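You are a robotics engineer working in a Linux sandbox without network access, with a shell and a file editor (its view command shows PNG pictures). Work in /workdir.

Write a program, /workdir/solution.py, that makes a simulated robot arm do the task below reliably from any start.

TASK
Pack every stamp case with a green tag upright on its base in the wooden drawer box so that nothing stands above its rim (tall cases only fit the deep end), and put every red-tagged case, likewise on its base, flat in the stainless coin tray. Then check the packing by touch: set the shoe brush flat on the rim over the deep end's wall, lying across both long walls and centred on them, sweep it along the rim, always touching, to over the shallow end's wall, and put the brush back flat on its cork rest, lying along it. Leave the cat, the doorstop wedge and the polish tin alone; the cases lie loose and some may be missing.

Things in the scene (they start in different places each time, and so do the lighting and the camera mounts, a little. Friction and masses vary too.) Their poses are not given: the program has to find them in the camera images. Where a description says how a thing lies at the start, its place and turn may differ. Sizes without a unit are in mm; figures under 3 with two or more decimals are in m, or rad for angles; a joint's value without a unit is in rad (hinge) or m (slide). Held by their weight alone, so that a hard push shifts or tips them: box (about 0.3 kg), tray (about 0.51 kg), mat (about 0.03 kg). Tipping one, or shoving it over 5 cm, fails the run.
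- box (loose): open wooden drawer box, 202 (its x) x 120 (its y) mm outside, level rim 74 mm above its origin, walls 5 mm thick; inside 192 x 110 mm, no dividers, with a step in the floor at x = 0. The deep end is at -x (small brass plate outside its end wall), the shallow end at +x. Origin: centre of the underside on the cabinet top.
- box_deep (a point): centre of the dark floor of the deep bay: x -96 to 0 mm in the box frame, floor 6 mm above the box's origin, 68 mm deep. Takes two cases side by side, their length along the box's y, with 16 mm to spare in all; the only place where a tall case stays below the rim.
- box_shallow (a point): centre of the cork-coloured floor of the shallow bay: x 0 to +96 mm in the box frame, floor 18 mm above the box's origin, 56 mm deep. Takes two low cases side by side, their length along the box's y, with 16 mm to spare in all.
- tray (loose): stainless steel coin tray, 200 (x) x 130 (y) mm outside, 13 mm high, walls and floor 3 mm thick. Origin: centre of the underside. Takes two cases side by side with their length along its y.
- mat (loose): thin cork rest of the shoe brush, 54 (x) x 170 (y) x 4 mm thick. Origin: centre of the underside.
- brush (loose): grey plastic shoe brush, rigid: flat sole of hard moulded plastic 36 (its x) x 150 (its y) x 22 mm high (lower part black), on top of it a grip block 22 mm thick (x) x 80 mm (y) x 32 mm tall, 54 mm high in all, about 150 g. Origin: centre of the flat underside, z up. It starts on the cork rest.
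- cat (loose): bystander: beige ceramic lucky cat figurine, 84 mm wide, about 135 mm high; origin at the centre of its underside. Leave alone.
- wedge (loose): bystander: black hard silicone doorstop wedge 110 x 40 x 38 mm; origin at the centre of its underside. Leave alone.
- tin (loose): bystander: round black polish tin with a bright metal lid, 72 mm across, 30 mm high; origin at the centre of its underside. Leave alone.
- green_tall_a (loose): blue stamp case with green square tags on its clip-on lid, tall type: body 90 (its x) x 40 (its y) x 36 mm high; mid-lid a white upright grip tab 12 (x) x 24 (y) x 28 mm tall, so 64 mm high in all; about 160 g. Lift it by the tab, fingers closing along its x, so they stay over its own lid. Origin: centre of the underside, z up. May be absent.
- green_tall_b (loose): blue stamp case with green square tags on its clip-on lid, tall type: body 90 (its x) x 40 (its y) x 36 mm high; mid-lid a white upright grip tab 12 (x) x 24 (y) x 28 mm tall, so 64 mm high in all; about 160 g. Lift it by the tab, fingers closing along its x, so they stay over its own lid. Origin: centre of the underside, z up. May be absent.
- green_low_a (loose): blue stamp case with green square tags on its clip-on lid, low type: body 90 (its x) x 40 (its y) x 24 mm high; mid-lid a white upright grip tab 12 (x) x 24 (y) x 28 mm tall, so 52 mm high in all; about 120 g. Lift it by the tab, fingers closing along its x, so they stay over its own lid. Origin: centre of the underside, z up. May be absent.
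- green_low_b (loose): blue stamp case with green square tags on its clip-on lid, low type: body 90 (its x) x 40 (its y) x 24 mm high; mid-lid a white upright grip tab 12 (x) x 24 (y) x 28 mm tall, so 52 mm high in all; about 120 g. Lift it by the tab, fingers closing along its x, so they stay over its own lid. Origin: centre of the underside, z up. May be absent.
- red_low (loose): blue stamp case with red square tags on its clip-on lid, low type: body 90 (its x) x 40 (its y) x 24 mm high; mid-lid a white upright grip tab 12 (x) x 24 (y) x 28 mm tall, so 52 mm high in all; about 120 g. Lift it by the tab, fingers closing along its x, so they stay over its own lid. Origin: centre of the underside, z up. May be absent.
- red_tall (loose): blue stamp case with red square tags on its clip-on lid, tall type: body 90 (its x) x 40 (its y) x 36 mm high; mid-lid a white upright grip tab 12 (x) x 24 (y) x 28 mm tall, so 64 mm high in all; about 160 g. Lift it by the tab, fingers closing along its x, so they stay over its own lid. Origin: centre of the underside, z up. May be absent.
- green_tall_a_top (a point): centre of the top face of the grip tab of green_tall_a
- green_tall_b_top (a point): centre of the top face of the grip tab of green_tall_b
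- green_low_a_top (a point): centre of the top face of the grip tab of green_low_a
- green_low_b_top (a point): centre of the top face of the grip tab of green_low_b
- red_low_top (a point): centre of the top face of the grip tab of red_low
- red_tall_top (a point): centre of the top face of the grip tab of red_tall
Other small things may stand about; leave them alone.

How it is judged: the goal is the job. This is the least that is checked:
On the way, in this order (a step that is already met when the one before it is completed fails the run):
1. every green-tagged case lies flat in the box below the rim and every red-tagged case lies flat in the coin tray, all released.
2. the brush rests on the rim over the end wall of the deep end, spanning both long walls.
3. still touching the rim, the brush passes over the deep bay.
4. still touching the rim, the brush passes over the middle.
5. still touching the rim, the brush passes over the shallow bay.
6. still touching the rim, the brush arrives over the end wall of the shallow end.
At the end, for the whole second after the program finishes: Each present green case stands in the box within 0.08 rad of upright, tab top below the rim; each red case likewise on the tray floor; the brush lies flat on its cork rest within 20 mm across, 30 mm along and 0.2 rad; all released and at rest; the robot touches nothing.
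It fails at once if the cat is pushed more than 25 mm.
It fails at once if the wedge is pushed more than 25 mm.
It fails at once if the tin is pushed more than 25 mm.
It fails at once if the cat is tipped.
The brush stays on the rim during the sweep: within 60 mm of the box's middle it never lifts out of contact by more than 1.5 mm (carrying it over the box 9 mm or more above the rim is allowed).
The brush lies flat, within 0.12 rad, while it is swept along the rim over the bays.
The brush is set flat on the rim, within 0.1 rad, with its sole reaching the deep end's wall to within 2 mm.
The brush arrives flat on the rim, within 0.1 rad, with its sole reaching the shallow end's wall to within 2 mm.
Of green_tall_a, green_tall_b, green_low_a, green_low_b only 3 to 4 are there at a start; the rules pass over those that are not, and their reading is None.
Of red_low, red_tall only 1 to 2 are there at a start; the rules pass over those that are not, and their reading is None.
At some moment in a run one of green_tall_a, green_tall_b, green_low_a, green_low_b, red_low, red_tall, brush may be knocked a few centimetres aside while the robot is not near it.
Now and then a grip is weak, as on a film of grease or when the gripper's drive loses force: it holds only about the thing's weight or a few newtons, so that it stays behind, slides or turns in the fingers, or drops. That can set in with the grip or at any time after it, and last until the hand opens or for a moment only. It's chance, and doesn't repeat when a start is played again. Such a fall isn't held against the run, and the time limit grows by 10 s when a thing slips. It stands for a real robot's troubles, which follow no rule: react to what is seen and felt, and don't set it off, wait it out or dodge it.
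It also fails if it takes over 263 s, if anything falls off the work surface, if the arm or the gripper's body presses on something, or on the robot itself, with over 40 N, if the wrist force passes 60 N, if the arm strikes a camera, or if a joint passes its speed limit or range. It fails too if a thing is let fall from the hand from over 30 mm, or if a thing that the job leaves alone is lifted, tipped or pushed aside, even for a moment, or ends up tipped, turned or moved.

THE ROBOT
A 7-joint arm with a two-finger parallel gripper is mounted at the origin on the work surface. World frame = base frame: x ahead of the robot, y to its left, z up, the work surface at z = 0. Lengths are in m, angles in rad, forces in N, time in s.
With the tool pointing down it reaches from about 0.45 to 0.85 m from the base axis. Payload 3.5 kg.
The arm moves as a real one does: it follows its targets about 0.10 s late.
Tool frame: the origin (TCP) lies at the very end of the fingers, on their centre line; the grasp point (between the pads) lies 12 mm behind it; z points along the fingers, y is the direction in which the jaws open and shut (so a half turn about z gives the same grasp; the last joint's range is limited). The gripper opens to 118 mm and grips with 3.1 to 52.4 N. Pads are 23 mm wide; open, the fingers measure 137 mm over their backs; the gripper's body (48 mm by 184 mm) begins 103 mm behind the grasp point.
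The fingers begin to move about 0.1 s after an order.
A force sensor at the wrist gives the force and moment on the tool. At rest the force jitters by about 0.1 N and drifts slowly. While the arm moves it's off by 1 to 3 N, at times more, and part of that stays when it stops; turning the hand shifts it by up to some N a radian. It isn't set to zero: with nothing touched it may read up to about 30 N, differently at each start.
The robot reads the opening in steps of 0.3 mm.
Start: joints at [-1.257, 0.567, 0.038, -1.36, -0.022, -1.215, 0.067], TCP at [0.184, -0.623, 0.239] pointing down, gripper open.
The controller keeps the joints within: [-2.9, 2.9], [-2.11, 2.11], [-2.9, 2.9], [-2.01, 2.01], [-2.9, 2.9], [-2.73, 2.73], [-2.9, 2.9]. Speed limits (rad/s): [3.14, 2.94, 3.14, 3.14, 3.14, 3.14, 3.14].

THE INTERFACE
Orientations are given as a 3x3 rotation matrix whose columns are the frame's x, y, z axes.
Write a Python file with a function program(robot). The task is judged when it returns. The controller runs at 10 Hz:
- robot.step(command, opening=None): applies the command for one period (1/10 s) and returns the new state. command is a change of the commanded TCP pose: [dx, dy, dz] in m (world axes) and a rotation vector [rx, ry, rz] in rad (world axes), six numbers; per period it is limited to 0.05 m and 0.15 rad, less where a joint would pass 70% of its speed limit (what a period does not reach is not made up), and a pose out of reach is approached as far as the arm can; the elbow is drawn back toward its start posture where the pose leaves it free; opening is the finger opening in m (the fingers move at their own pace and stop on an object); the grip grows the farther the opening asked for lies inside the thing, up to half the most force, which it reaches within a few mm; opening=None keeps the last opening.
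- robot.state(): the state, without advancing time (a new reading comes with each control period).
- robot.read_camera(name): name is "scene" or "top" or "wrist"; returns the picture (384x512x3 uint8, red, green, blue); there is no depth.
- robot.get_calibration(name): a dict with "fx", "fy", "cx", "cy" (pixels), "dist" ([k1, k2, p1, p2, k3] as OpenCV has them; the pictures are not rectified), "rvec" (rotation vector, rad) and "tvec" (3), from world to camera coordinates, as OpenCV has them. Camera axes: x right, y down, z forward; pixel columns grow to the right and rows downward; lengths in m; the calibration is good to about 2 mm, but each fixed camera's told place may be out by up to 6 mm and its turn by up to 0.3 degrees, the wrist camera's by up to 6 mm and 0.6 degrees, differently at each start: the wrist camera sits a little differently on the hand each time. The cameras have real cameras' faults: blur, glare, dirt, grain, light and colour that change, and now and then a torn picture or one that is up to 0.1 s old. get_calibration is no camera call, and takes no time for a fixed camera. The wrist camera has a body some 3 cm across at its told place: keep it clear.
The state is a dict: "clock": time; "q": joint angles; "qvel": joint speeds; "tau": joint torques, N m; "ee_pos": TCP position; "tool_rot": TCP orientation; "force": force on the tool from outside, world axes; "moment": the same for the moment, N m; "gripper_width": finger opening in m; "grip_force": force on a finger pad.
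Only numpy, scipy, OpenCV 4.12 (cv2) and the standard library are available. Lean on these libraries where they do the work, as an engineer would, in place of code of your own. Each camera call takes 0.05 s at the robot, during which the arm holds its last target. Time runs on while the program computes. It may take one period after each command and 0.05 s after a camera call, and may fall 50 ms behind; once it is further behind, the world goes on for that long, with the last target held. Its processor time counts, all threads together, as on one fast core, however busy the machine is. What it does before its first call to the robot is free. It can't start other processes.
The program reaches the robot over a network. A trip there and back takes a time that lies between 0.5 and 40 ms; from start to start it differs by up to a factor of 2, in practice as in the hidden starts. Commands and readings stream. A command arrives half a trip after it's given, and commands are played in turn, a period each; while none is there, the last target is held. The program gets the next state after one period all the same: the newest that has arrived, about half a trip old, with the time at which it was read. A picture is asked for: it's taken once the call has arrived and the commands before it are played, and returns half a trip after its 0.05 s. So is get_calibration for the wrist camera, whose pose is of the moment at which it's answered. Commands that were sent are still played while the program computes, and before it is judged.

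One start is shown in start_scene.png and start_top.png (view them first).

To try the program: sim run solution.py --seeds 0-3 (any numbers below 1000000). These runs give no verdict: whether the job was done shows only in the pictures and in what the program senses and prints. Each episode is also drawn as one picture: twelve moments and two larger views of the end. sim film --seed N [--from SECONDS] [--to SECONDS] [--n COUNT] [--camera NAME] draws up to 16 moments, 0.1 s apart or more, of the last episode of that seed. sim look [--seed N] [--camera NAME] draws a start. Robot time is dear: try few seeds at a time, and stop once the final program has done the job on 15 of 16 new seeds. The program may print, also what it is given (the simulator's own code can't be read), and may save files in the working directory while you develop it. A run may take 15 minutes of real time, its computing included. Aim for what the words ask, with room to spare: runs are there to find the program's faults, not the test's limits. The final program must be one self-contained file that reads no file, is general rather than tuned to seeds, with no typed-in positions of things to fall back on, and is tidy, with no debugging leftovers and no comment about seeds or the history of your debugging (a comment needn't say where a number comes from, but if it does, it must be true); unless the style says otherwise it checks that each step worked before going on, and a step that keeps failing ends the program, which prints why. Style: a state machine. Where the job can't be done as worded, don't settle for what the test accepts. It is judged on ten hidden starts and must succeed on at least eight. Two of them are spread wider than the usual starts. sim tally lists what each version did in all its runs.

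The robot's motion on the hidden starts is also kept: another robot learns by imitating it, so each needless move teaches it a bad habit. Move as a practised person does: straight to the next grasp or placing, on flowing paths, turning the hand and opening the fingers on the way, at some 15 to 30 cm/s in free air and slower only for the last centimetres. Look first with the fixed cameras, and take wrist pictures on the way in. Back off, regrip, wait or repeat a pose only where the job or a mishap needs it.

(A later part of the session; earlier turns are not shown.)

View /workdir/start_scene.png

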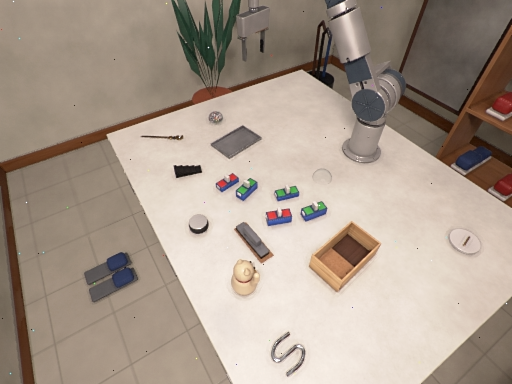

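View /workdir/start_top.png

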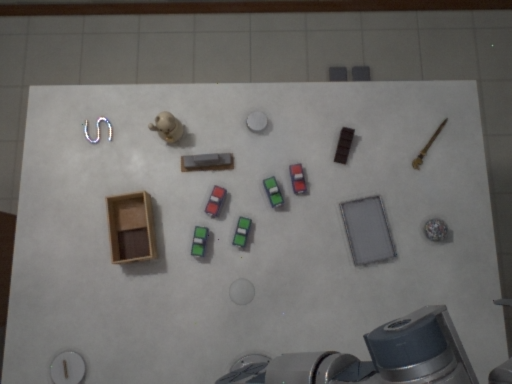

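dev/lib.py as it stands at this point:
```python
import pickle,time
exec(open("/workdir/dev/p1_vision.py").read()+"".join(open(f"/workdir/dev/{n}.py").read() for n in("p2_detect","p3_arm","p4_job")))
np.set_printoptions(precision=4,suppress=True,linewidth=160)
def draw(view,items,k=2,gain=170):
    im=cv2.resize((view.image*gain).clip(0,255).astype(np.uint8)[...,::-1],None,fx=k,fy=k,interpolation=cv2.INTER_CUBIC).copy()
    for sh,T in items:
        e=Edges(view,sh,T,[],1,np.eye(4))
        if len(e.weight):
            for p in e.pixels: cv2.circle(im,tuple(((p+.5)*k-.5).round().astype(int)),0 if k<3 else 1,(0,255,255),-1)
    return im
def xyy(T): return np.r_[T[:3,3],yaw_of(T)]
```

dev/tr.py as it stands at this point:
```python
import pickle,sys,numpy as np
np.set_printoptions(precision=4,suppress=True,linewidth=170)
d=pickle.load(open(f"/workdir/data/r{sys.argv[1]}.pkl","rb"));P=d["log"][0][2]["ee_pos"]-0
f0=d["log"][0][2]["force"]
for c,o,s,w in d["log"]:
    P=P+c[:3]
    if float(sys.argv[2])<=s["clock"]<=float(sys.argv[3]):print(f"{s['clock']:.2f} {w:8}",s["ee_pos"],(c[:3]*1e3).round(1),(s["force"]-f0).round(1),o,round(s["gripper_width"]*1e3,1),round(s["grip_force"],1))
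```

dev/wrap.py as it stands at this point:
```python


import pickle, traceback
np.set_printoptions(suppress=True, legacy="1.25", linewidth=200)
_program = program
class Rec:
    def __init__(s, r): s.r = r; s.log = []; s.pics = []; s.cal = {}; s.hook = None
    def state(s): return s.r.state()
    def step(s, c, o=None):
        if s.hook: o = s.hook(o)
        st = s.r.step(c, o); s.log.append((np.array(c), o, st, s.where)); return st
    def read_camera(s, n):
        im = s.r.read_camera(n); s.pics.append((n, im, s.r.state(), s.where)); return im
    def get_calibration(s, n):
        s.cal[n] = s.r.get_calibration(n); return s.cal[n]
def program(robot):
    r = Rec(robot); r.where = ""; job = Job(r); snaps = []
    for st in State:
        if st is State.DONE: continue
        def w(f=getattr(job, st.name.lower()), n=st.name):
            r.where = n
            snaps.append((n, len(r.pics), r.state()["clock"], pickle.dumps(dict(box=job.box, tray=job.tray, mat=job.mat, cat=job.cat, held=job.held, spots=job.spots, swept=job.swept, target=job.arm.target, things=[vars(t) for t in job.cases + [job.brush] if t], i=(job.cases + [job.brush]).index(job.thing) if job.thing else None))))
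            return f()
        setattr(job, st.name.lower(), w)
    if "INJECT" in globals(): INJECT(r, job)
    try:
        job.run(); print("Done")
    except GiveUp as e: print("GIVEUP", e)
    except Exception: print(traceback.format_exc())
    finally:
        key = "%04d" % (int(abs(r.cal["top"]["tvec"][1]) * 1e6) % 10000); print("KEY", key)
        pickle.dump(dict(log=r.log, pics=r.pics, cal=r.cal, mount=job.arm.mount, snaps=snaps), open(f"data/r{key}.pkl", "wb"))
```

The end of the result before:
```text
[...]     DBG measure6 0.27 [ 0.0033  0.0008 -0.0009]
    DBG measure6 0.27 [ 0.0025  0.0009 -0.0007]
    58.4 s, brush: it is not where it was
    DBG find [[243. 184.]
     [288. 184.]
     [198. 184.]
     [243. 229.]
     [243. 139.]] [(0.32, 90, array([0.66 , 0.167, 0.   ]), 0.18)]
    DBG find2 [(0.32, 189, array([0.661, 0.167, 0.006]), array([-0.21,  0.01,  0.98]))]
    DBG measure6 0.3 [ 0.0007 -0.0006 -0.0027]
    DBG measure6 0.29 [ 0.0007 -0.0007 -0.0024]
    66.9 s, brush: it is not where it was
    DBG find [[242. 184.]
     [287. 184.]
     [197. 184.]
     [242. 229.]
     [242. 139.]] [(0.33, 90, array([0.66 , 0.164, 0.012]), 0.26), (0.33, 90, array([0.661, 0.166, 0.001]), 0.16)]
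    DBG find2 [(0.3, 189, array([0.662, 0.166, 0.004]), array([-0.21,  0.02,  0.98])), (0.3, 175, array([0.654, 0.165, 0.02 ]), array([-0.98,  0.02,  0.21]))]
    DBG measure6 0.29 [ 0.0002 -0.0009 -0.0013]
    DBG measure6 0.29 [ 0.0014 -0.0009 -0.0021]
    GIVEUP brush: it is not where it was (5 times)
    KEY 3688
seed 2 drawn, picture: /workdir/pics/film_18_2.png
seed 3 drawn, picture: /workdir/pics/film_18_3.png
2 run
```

```bash
cd /workdir/dev; cat >> lib.py <<'E'
def load(key):
    d=pickle.load(open(f"/workdir/data/r{key}.pkl","rb"));d["snaps"]=[(n,i,t,pickle.loads(b)) for n,i,t,b in d["snaps"]];return d
def wview(d,i):
    n,im,s,w=d["pics"][i];T=pose(s["ee_pos"],s["tool_rot"]);return View(im,d["cal"]["wrist"],T@d["mount"],[(hand_shape(s["gripper_width"]),T)])
def sheet(ims,n=3,name="w"):
    ims=list(ims);ims+=[ims[0]*0]*(-len(ims)%n);cv2.imwrite(f"/workdir/pics/{name}.png",np.vstack([np.hstack(ims[k:k+n]) for k in range(0,len(ims),n)]))
E
cat > t5.py <<'E'
from lib import *
o=[]
for key,ts in(("4178",(49.3,55,79,86,92,106)),("3688",(36.3,43,50))):
    d=load(key)
    for t in ts:
        i=min((i for i,p in enumerate(d["pics"]) if p[0]=="wrist"),key=lambda i:abs(d["pics"][i][2]["clock"]-t))
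        o.append(cv2.resize(d["pics"][i][1][60:350,150:350,::-1],None,fx=2,fy=2,interpolation=cv2.INTER_CUBIC))
sheet(o,5)
E
python3 t5.py; python3 tr.py 4178 88 95.5
```

View /workdir/pics/w.png

```text
88.07 GRASP    [0.6691 0.1147 0.0313] [0. 0. 0.] [-0.5  0.7  0.2] 0.0 48.0 0.0
88.17 GRASP    [0.6688 0.1147 0.0313] [0. 0. 0.] [-0.6  0.7  0.2] 0.0 41.7 0.0
88.27 GRASP    [0.6694 0.1148 0.032 ] [0. 0. 0.] [-0.2  0.5  1.8] 0.0 22.2 26.1
88.37 CARRY    [0.6696 0.115  0.0324] [0.  0.  3.1] [-0.6  0.6 -1.8] None 22.2 25.7
88.47 CARRY    [0.6704 0.1153 0.033 ] [0.  0.  8.8] [-0.8  0.7 -2. ] None 22.2 25.7
88.57 CARRY    [0.6693 0.1152 0.0361] [ 0.   0.  14.9] [-0.6  0.3 -3.4] None 22.2 25.7
88.67 CARRY    [0.6688 0.1149 0.049 ] [ 0.   0.  20.8] [-0.7  1.4 -3. ] None 22.2 25.7
88.77 CARRY    [0.6698 0.1149 0.0697] [ 0.   0.  22.6] [-1.1  1.3 -1.6] None 22.2 25.7
88.87 CARRY    [0.6704 0.1147 0.0926] [-0.   0.  16.9] [-0.7 -0.4 -1.3] None 22.2 25.7
88.97 CARRY    [0.6709 0.1147 0.1127] [-5.1  3.8 11.3] [-0.7  0.7 -0.6] None 22.2 25.7
89.07 CARRY    [0.6674 0.1172 0.1259] [-13.5  10.    7.6] [-1.   0.  -1.8] None 22.2 25.7
89.17 CARRY    [0.6608 0.1259 0.1369] [-19.2  14.3   4.6] [ 1.   0.  -0.7] None 22.2 25.7
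89.27 CARRY    [0.642  0.1387 0.1422] [-22.   16.4   2.3] [-0.7  0.6 -1.5] None 22.2 25.7
89.37 CARRY    [0.6196 0.1546 0.1455] [-22.1  16.4   0.8] [-1.   1.  -1.9] None 22.2 25.7
89.47 CARRY    [0.5959 0.1709 0.147 ] [-22.1  16.5   0. ] [ 0.1  0.5 -2.1] None 22.2 25.7
89.57 CARRY    [0.5738 0.1875 0.1474] [-22.1  16.5   0. ] [-1.3  0.7 -1.5] None 22.2 25.7
89.67 CARRY    [0.5516 0.204  0.1473] [-22.1  16.5  -0.1] [-0.1 -0.3 -1.6] None 22.2 25.7
89.77 CARRY    [0.5296 0.2204 0.1472] [-22.1  16.4  -0.9] [-0.7  0.4 -1.2] None 22.2 25.7
89.87 CARRY    [0.5075 0.2369 0.1467] [-20.9  15.6  -2.1] [ 0.6  0.6 -1.3] None 22.2 25.7
89.97 CARRY    [0.4863 0.2528 0.1452] [-16.2  12.1  -3.4] [-0.8  0.6 -0.9] None 22.2 25.7
90.07 CARRY    [0.4681 0.2665 0.1425] [-11.1   8.3  -4.8] [-0.6  1.2 -1.5] None 22.2 25.7
90.17 CARRY    [0.4551 0.2764 0.1382] [-5.   3.7 -5.9] [-1.1  1.2 -1.9] None 22.2 25.7
90.27 CARRY    [0.4484 0.2818 0.1343] [-0.6  0.4 -2.9] [-1.3  1.6 -1.7] None 22.2 25.7
90.37 CARRY    [0.4464 0.2828 0.1301] [0. 0. 0.] [-1.3  0.8 -2. ] None 22.2 25.7
90.47 CARRY    [0.4462 0.2819 0.1273] [0. 0. 0.] [-0.3  1.  -2.1] None 22.2 25.7
90.66 SET_DOWN [0.4464 0.2815 0.1262] [ 0.   0.  -2.1] [-0.5  0.7 -1.4] None 22.2 25.7
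90.76 SET_DOWN [0.4466 0.282  0.1249] [ 0.2  0.2 -5. ] [-0.4  0.7 -1.1] None 22.2 25.7
90.86 SET_DOWN [0.4464 0.282  0.1207] [ 0.2  0.2 -5.7] [-0.6  0.9 -1.1] None 22.2 25.7
90.96 SET_DOWN [0.4463 0.2821 0.1148] [ 0.   0.  -2.4] [-0.7  0.9 -1.8] None 22.2 25.7
91.06 SET_DOWN [0.446  0.2821 0.1105] [ 0.   0.  -0.7] [-0.5  0.9 -2. ] None 22.2 25.7
91.16 SET_DOWN [0.4461 0.2822 0.1094] [ 0.   0.  -0.7] [ 1.4  2.1 -1.2] None 21.8 27.0
91.26 SET_DOWN [0.4464 0.2824 0.1092] [ 0.   0.  -0.7] [-0.7  0.8 -1.6] None 21.8 26.2
91.36 SET_DOWN [0.4466 0.2825 0.1087] [ 0.   0.  -0.7] [-0.7  0.7 -1.6] None 21.8 26.2
91.46 SET_DOWN [0.4467 0.2826 0.108 ] [ 0.   0.  -0.7] [-0.6  0.7 -1.6] None 21.8 26.2
91.56 SET_DOWN [0.4462 0.2822 0.107 ] [ 0.   0.  -0.7] [-0.6  0.7 -1.8] None 21.8 26.2
91.66 SET_DOWN [0.4462 0.2823 0.1064] [ 0.   0.  -0.7] [-1.4  2.   4.9] None 21.8 26.2
91.76 SWEEP    [0.4462 0.2826 0.106 ] [0.  0.  0.5] [-1.4  2.5  6. ] 0.02197 21.8 26.2
91.86 SWEEP    [0.4462 0.2825 0.1059] [0. 0. 0.] [-0.7  2.3  5.6] None 21.8 26.2
91.96 SWEEP    [0.4461 0.2823 0.1059] [0. 0. 0.] [-0.4  0.9 -1.1] 0.02217 21.8 1.3
92.06 SWEEP    [0.446  0.282  0.1056] [ 3.  -0.5 -0. ] [-0.7  1.1  0.3] 0.022173621865218877 22.2 0.0
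92.16 SWEEP    [0.4459 0.2816 0.1046] [ 8.7 -1.3 -0. ] [-1.5  0.1 -0.2] 0.022167221865218877 22.2 0.0
92.26 SWEEP    [0.4519 0.2821 0.1045] [10.8 -1.6 -0.1] [-1.4  1.1 -0.7] 0.022160962801165134 22.2 0.2
92.36 SWEEP    [0.4634 0.2802 0.105 ] [10.8 -1.6 -0.1] [-0.8  1.   0.1] 0.022156122713131457 22.2 0.2
92.46 SWEEP    [0.4756 0.2768 0.1052] [10.8 -1.6 -0.1] [-0.9  0.  -0.9] 0.02215111549944803 22.2 0.2
92.56 SWEEP    [0.4867 0.275  0.1052] [10.8 -1.6 -0.1] [-0.7  0.8 -0.6] 0.022145977501700075 22.2 0.2
92.66 SWEEP    [0.4977 0.2739 0.1053] [10.8 -1.6 -0.1] [-0.8  1.1 -0.6] 0.022141033240468056 22.2 0.2
92.76 SWEEP    [0.5086 0.2725 0.1054] [10.8 -1.6 -0.1] [-0.6  0.9 -0.8] 0.02213598780675903 22.2 0.2
92.86 SWEEP    [0.5195 0.271  0.1054] [10.8 -1.6 -0.1] [-0.9  1.1 -0.5] 0.022130941025351732 22.2 0.2
92.96 SWEEP    [0.5303 0.2695 0.1054] [10.8 -1.6 -0.1] [-0.9  1.3  0. ] 0.02212590382356569 22.2 0.2
93.06 SWEEP    [0.5412 0.268  0.1054] [10.8 -1.6 -0.1] [-0.9  0.6  0.1] 0.0221209737427257 22.2 0.2
93.16 SWEEP    [0.552  0.2664 0.1053] [10.8 -1.6 -0.1] [-1.4  0.7  0.7] 0.022116318295054883 22.2 0.3
93.26 SWEEP    [0.5628 0.2649 0.1053] [10.8 -1.6 -0.1] [-1.3  0.9  0.4] 0.022112046332865207 22.2 0.3
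93.36 SWEEP    [0.5737 0.2632 0.1052] [10.8 -1.6 -0.1] [-1.5  0.9  0.4] 0.022107712935125083 22.2 0.3
93.46 SWEEP    [0.5845 0.2616 0.1052] [10.8 -1.6 -0.1] [-1.7  0.9  0.2] 0.022103379461389034 22.2 0.3
93.56 SWEEP    [0.5953 0.26   0.1051] [10.8 -1.6 -0.1] [-1.6  0.4  0.2] 0.02209904624358043 22.2 0.3
93.66 SWEEP    [0.6062 0.2583 0.105 ] [10.8 -1.6 -0.1] [-1.1  0.6  0.7] 0.0220947130767338 22.2 0.3
93.76 SWEEP    [0.617  0.2567 0.105 ] [ 8.7 -1.3 -0. ] [-0.5  0.5  0.6] 0.02209037908108458 22.2 0.4
93.86 SWEEP    [0.6264 0.2552 0.1047] [ 3.  -0.5 -0. ] [-0.7  0.3  0.2] 0.022086815334057062 22.2 0.2
93.96 SWEEP    [0.6314 0.2541 0.1042] [0. 0. 0.] [-0.7  0.5  0.2] None 22.2 0.2
94.06 SWEEP    [0.6322 0.254  0.1043] [0. 0. 0.] [-0.9  0.5 -0. ] 0.0 22.2 0.2
94.26 CARRY    [0.6322 0.2541 0.1043] [0.  0.  2.9] [-0.9  0.3 -0.3] None 21.8 26.2
94.36 CARRY    [0.6315 0.254  0.1047] [0.  0.  8.3] [-0.2  0.7 -0.7] None 21.8 6.6
94.46 CARRY    [0.6309 0.2543 0.1093] [ 0.   0.  13.9] [-0.3  0.7 -1.2] None 21.8 5.0
94.56 CARRY    [0.631  0.2546 0.1223] [ 0.  -0.  19.4] [-0.8  1.5 -1.3] None 21.8 5.0
94.66 CARRY    [0.6319 0.2544 0.1413] [ 2.2 -5.  18.7] [-0.3  1.  -0.3] None 4.0 0.0
94.76 SEARCH   [0.6337 0.252  0.1609] [-0.   0.1  1. ] [-0.6  0.1  0.5] 0.045 0.7 0.0
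94.86 SEARCH   [0.6356 0.25   0.1702] [-0.1  0.2  0.9] [-0.6  0.3  1. ] 0.045 6.7 0.0
94.96 SEARCH   [0.6351 0.2496 0.1707] [-0.1  0.3  0.7] [-1.   1.5 -0.1] 0.045 27.6 0.0
95.06 SEARCH   [0.6356 0.2486 0.1723] [-0.1  0.4  0.6] [-0.6  0.7 -0.1] 0.045 42.7 0.0
95.16 SEARCH   [0.636  0.2483 0.1743] [-0.2  0.5  0.4] [-0.5  0.7  0.1] 0.045 44.7 0.0
95.26 SEARCH   [0.6358 0.2487 0.1751] [-0.2  0.5  0.2] [-1.1  0.5 -0.2] 0.045 45.0 0.0
95.36 SEARCH   [0.6356 0.2492 0.1751] [-0.2  0.5  0.1] [-1.1  0.7 -0.3] 0.045 45.0 0.0
95.46 SEARCH   [0.6353 0.2497 0.1751] [-0.2  0.5 -0. ] [-0.4  0.6 -0.3] 0.045 45.0 0.0
Traceback (most recent call last):
  File "/workdir/dev/t5.py", line 4, in <module>
    d=load(key)
  File "/workdir/dev/lib.py", line 13, in load
    d=pickle.load(open(f"/workdir/data/r{key}.pkl","rb"));d["snaps"]=[(n,i,t,pickle.loads(b)) for n,i,t,b in d["snaps"]];return d
                                                                             ~~~~~~~~~~~~^^^
ModuleNotFoundError: No module named 'program'
```

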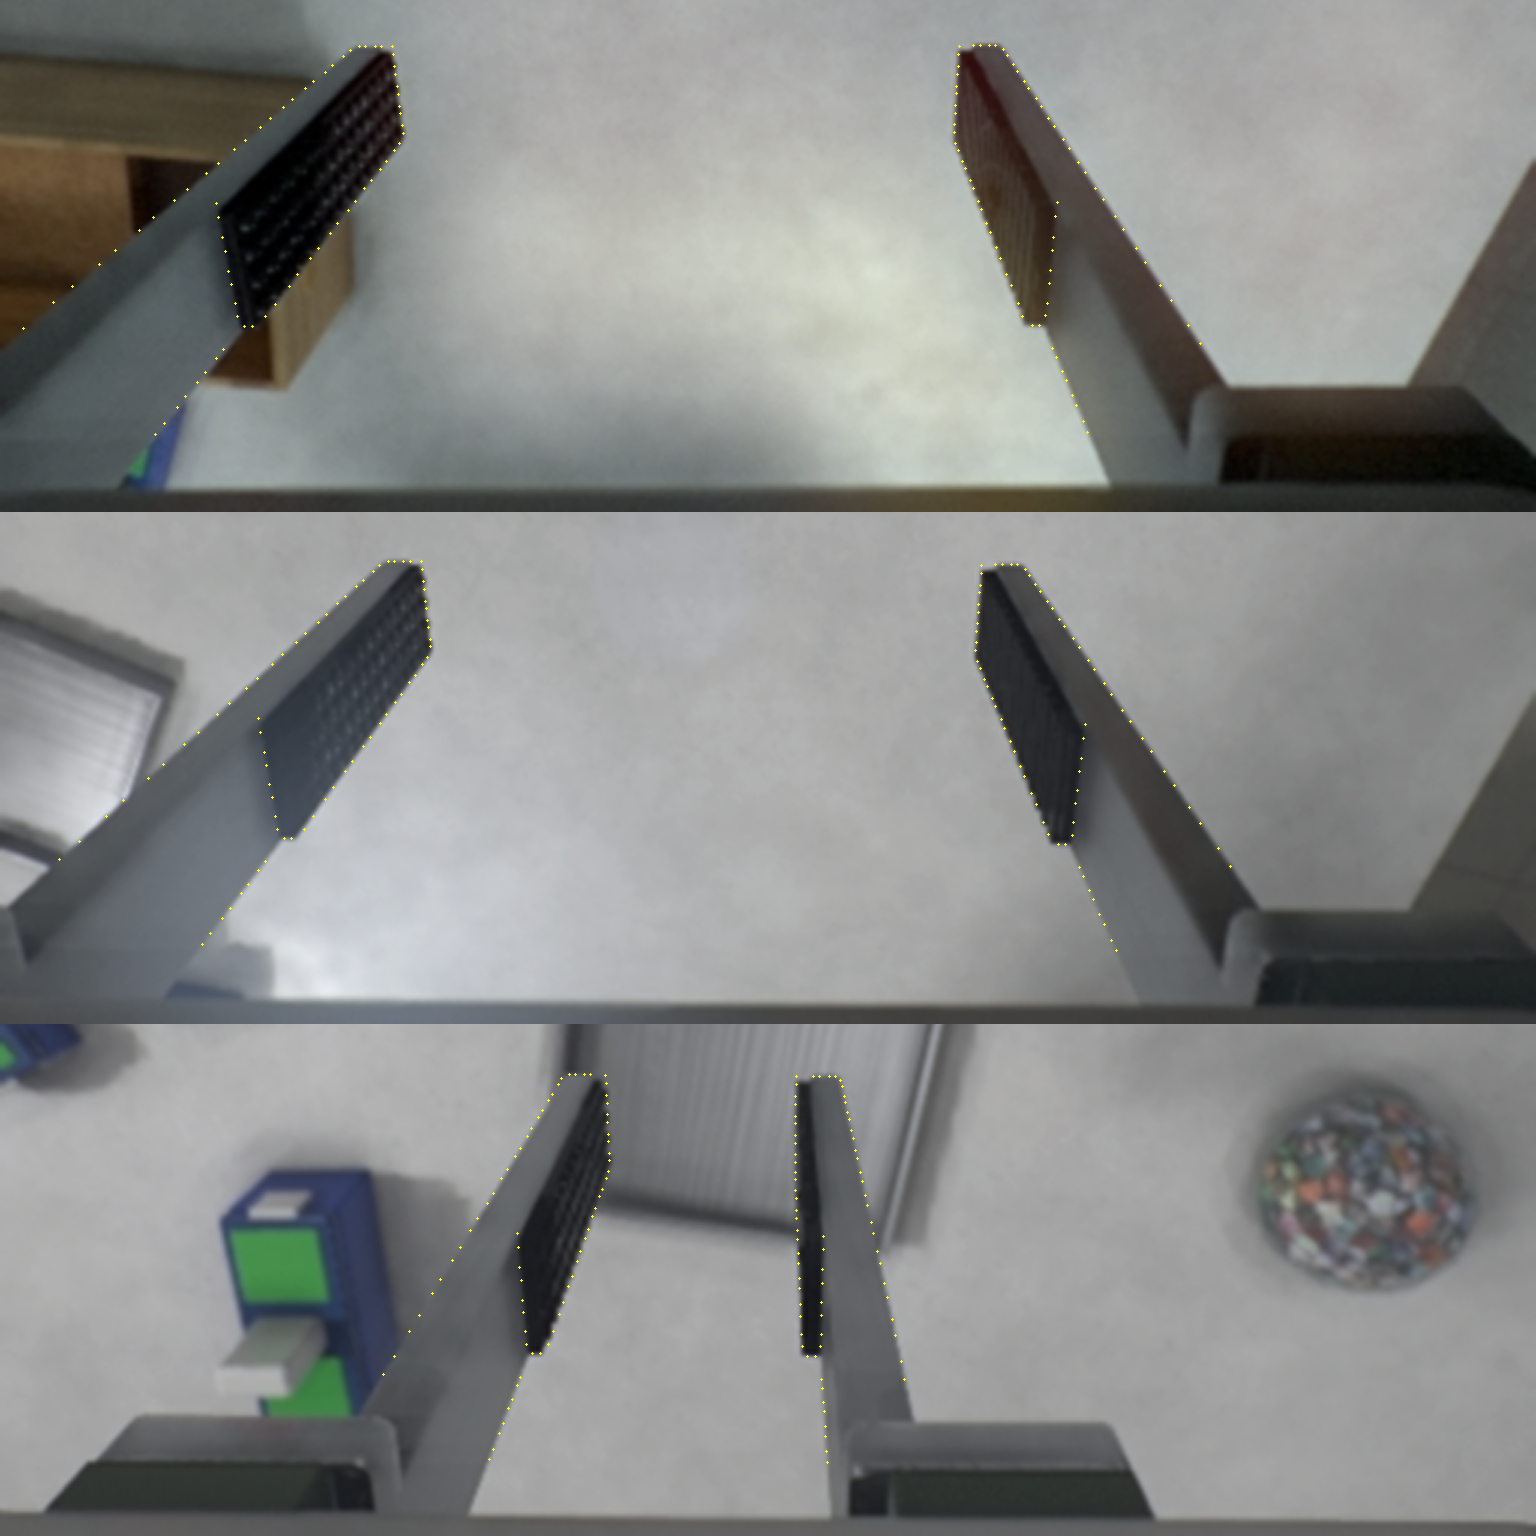

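```bash
cd /workdir/dev; cat >> lib.py <<'E'
import sys,types
_m=types.ModuleType("program");_m.View=View;sys.modules["program"]=_m
E
python3 t5.py
```

View /workdir/pics/w.png

```text
Traceback (most recent call last):
  File "/workdir/dev/t5.py", line 4, in <module>
    d=load(key)
  File "/workdir/dev/lib.py", line 13, in load
    d=pickle.load(open(f"/workdir/data/r{key}.pkl","rb"));d["snaps"]=[(n,i,t,pickle.loads(b)) for n,i,t,b in d["snaps"]];return d
                                                                             ~~~~~~~~~~~~^^^
AttributeError: Can't get attribute 'Shape' on <module 'program'>
```

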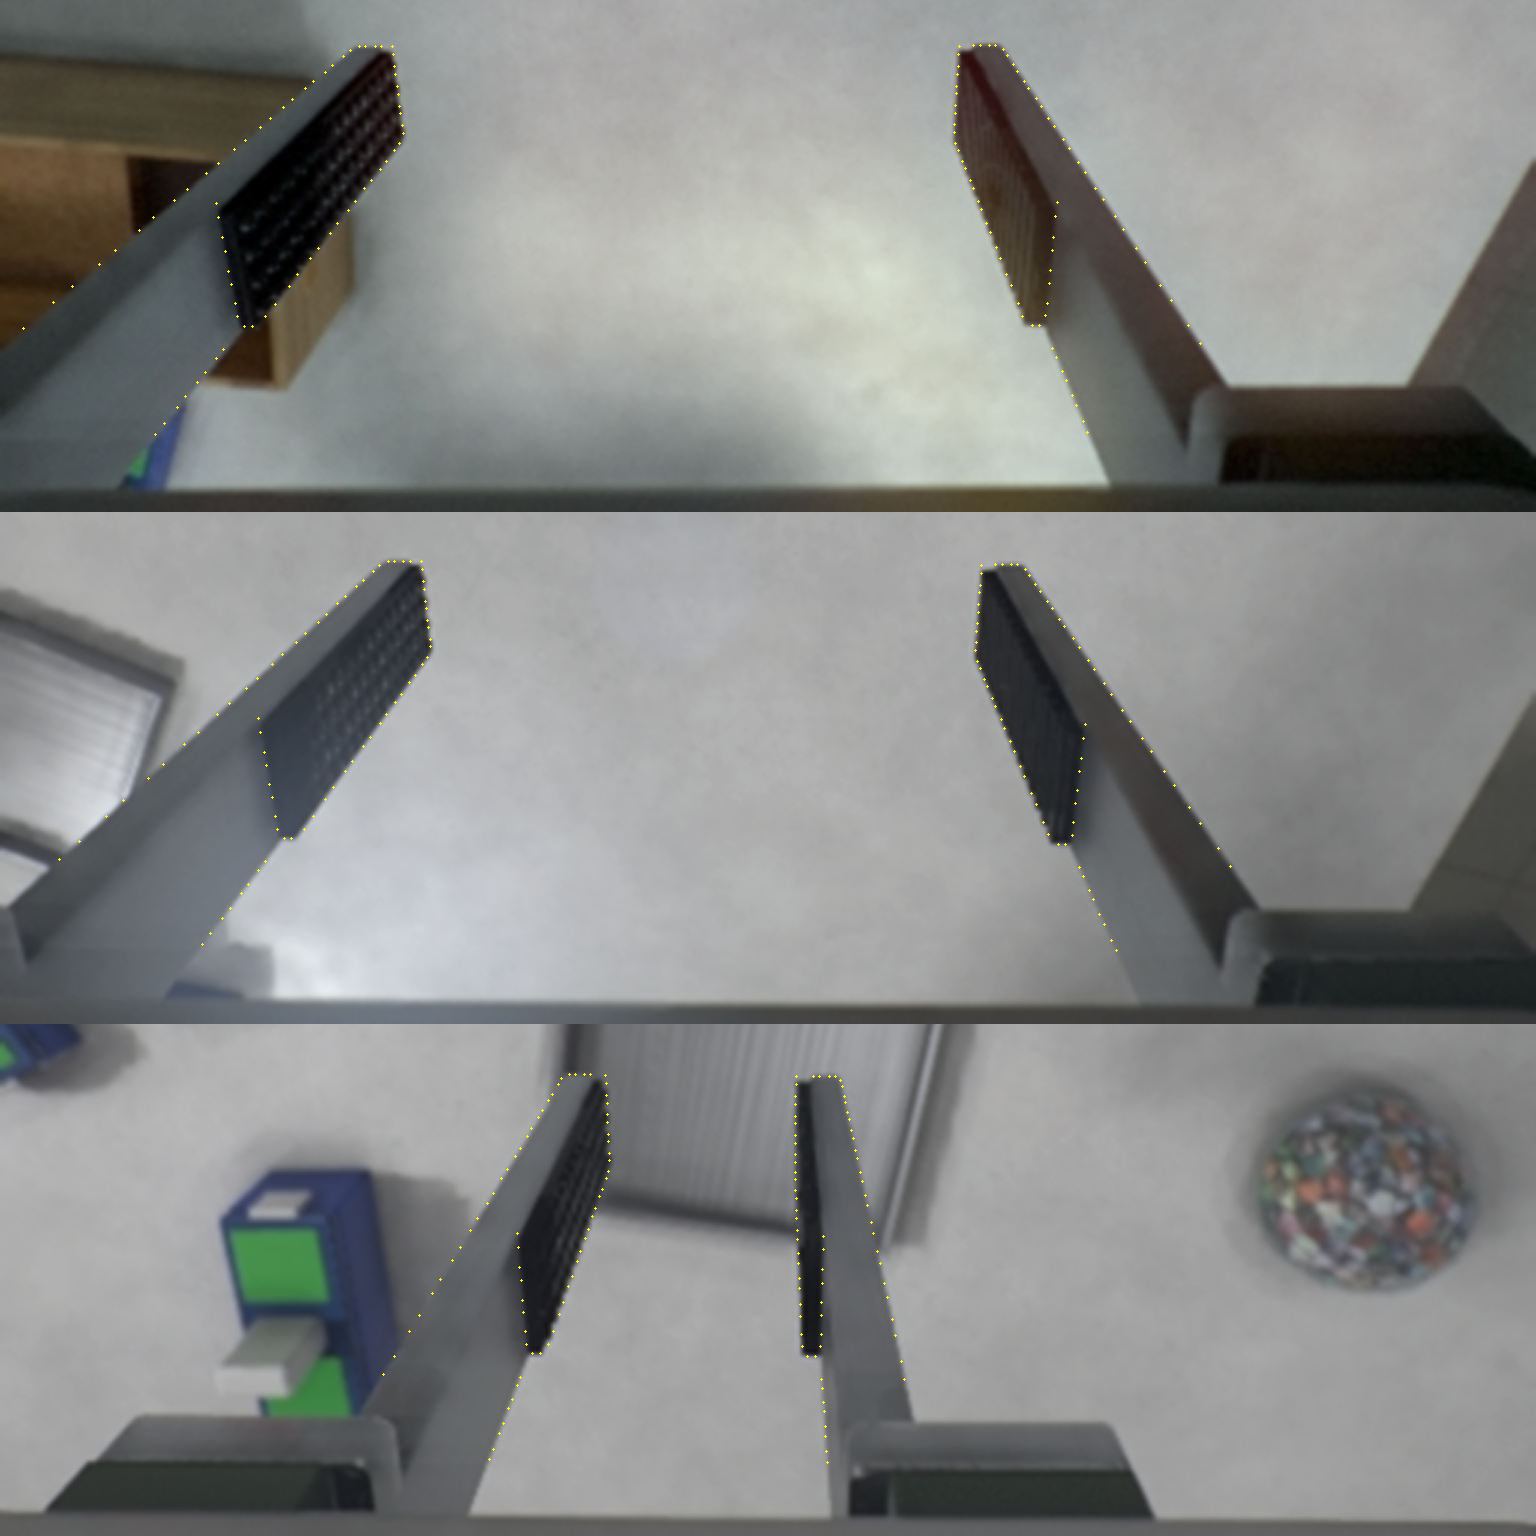

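```bash
cd /workdir/dev; echo '_m.Shape=Shape' >> lib.py; sed -i 's/things=\[vars(t) for/things=[dict(vars(t), views=()) for/' wrap.py; python3 t5.py && echo ok
```

View /workdir/pics/w.png

```text
ok
```

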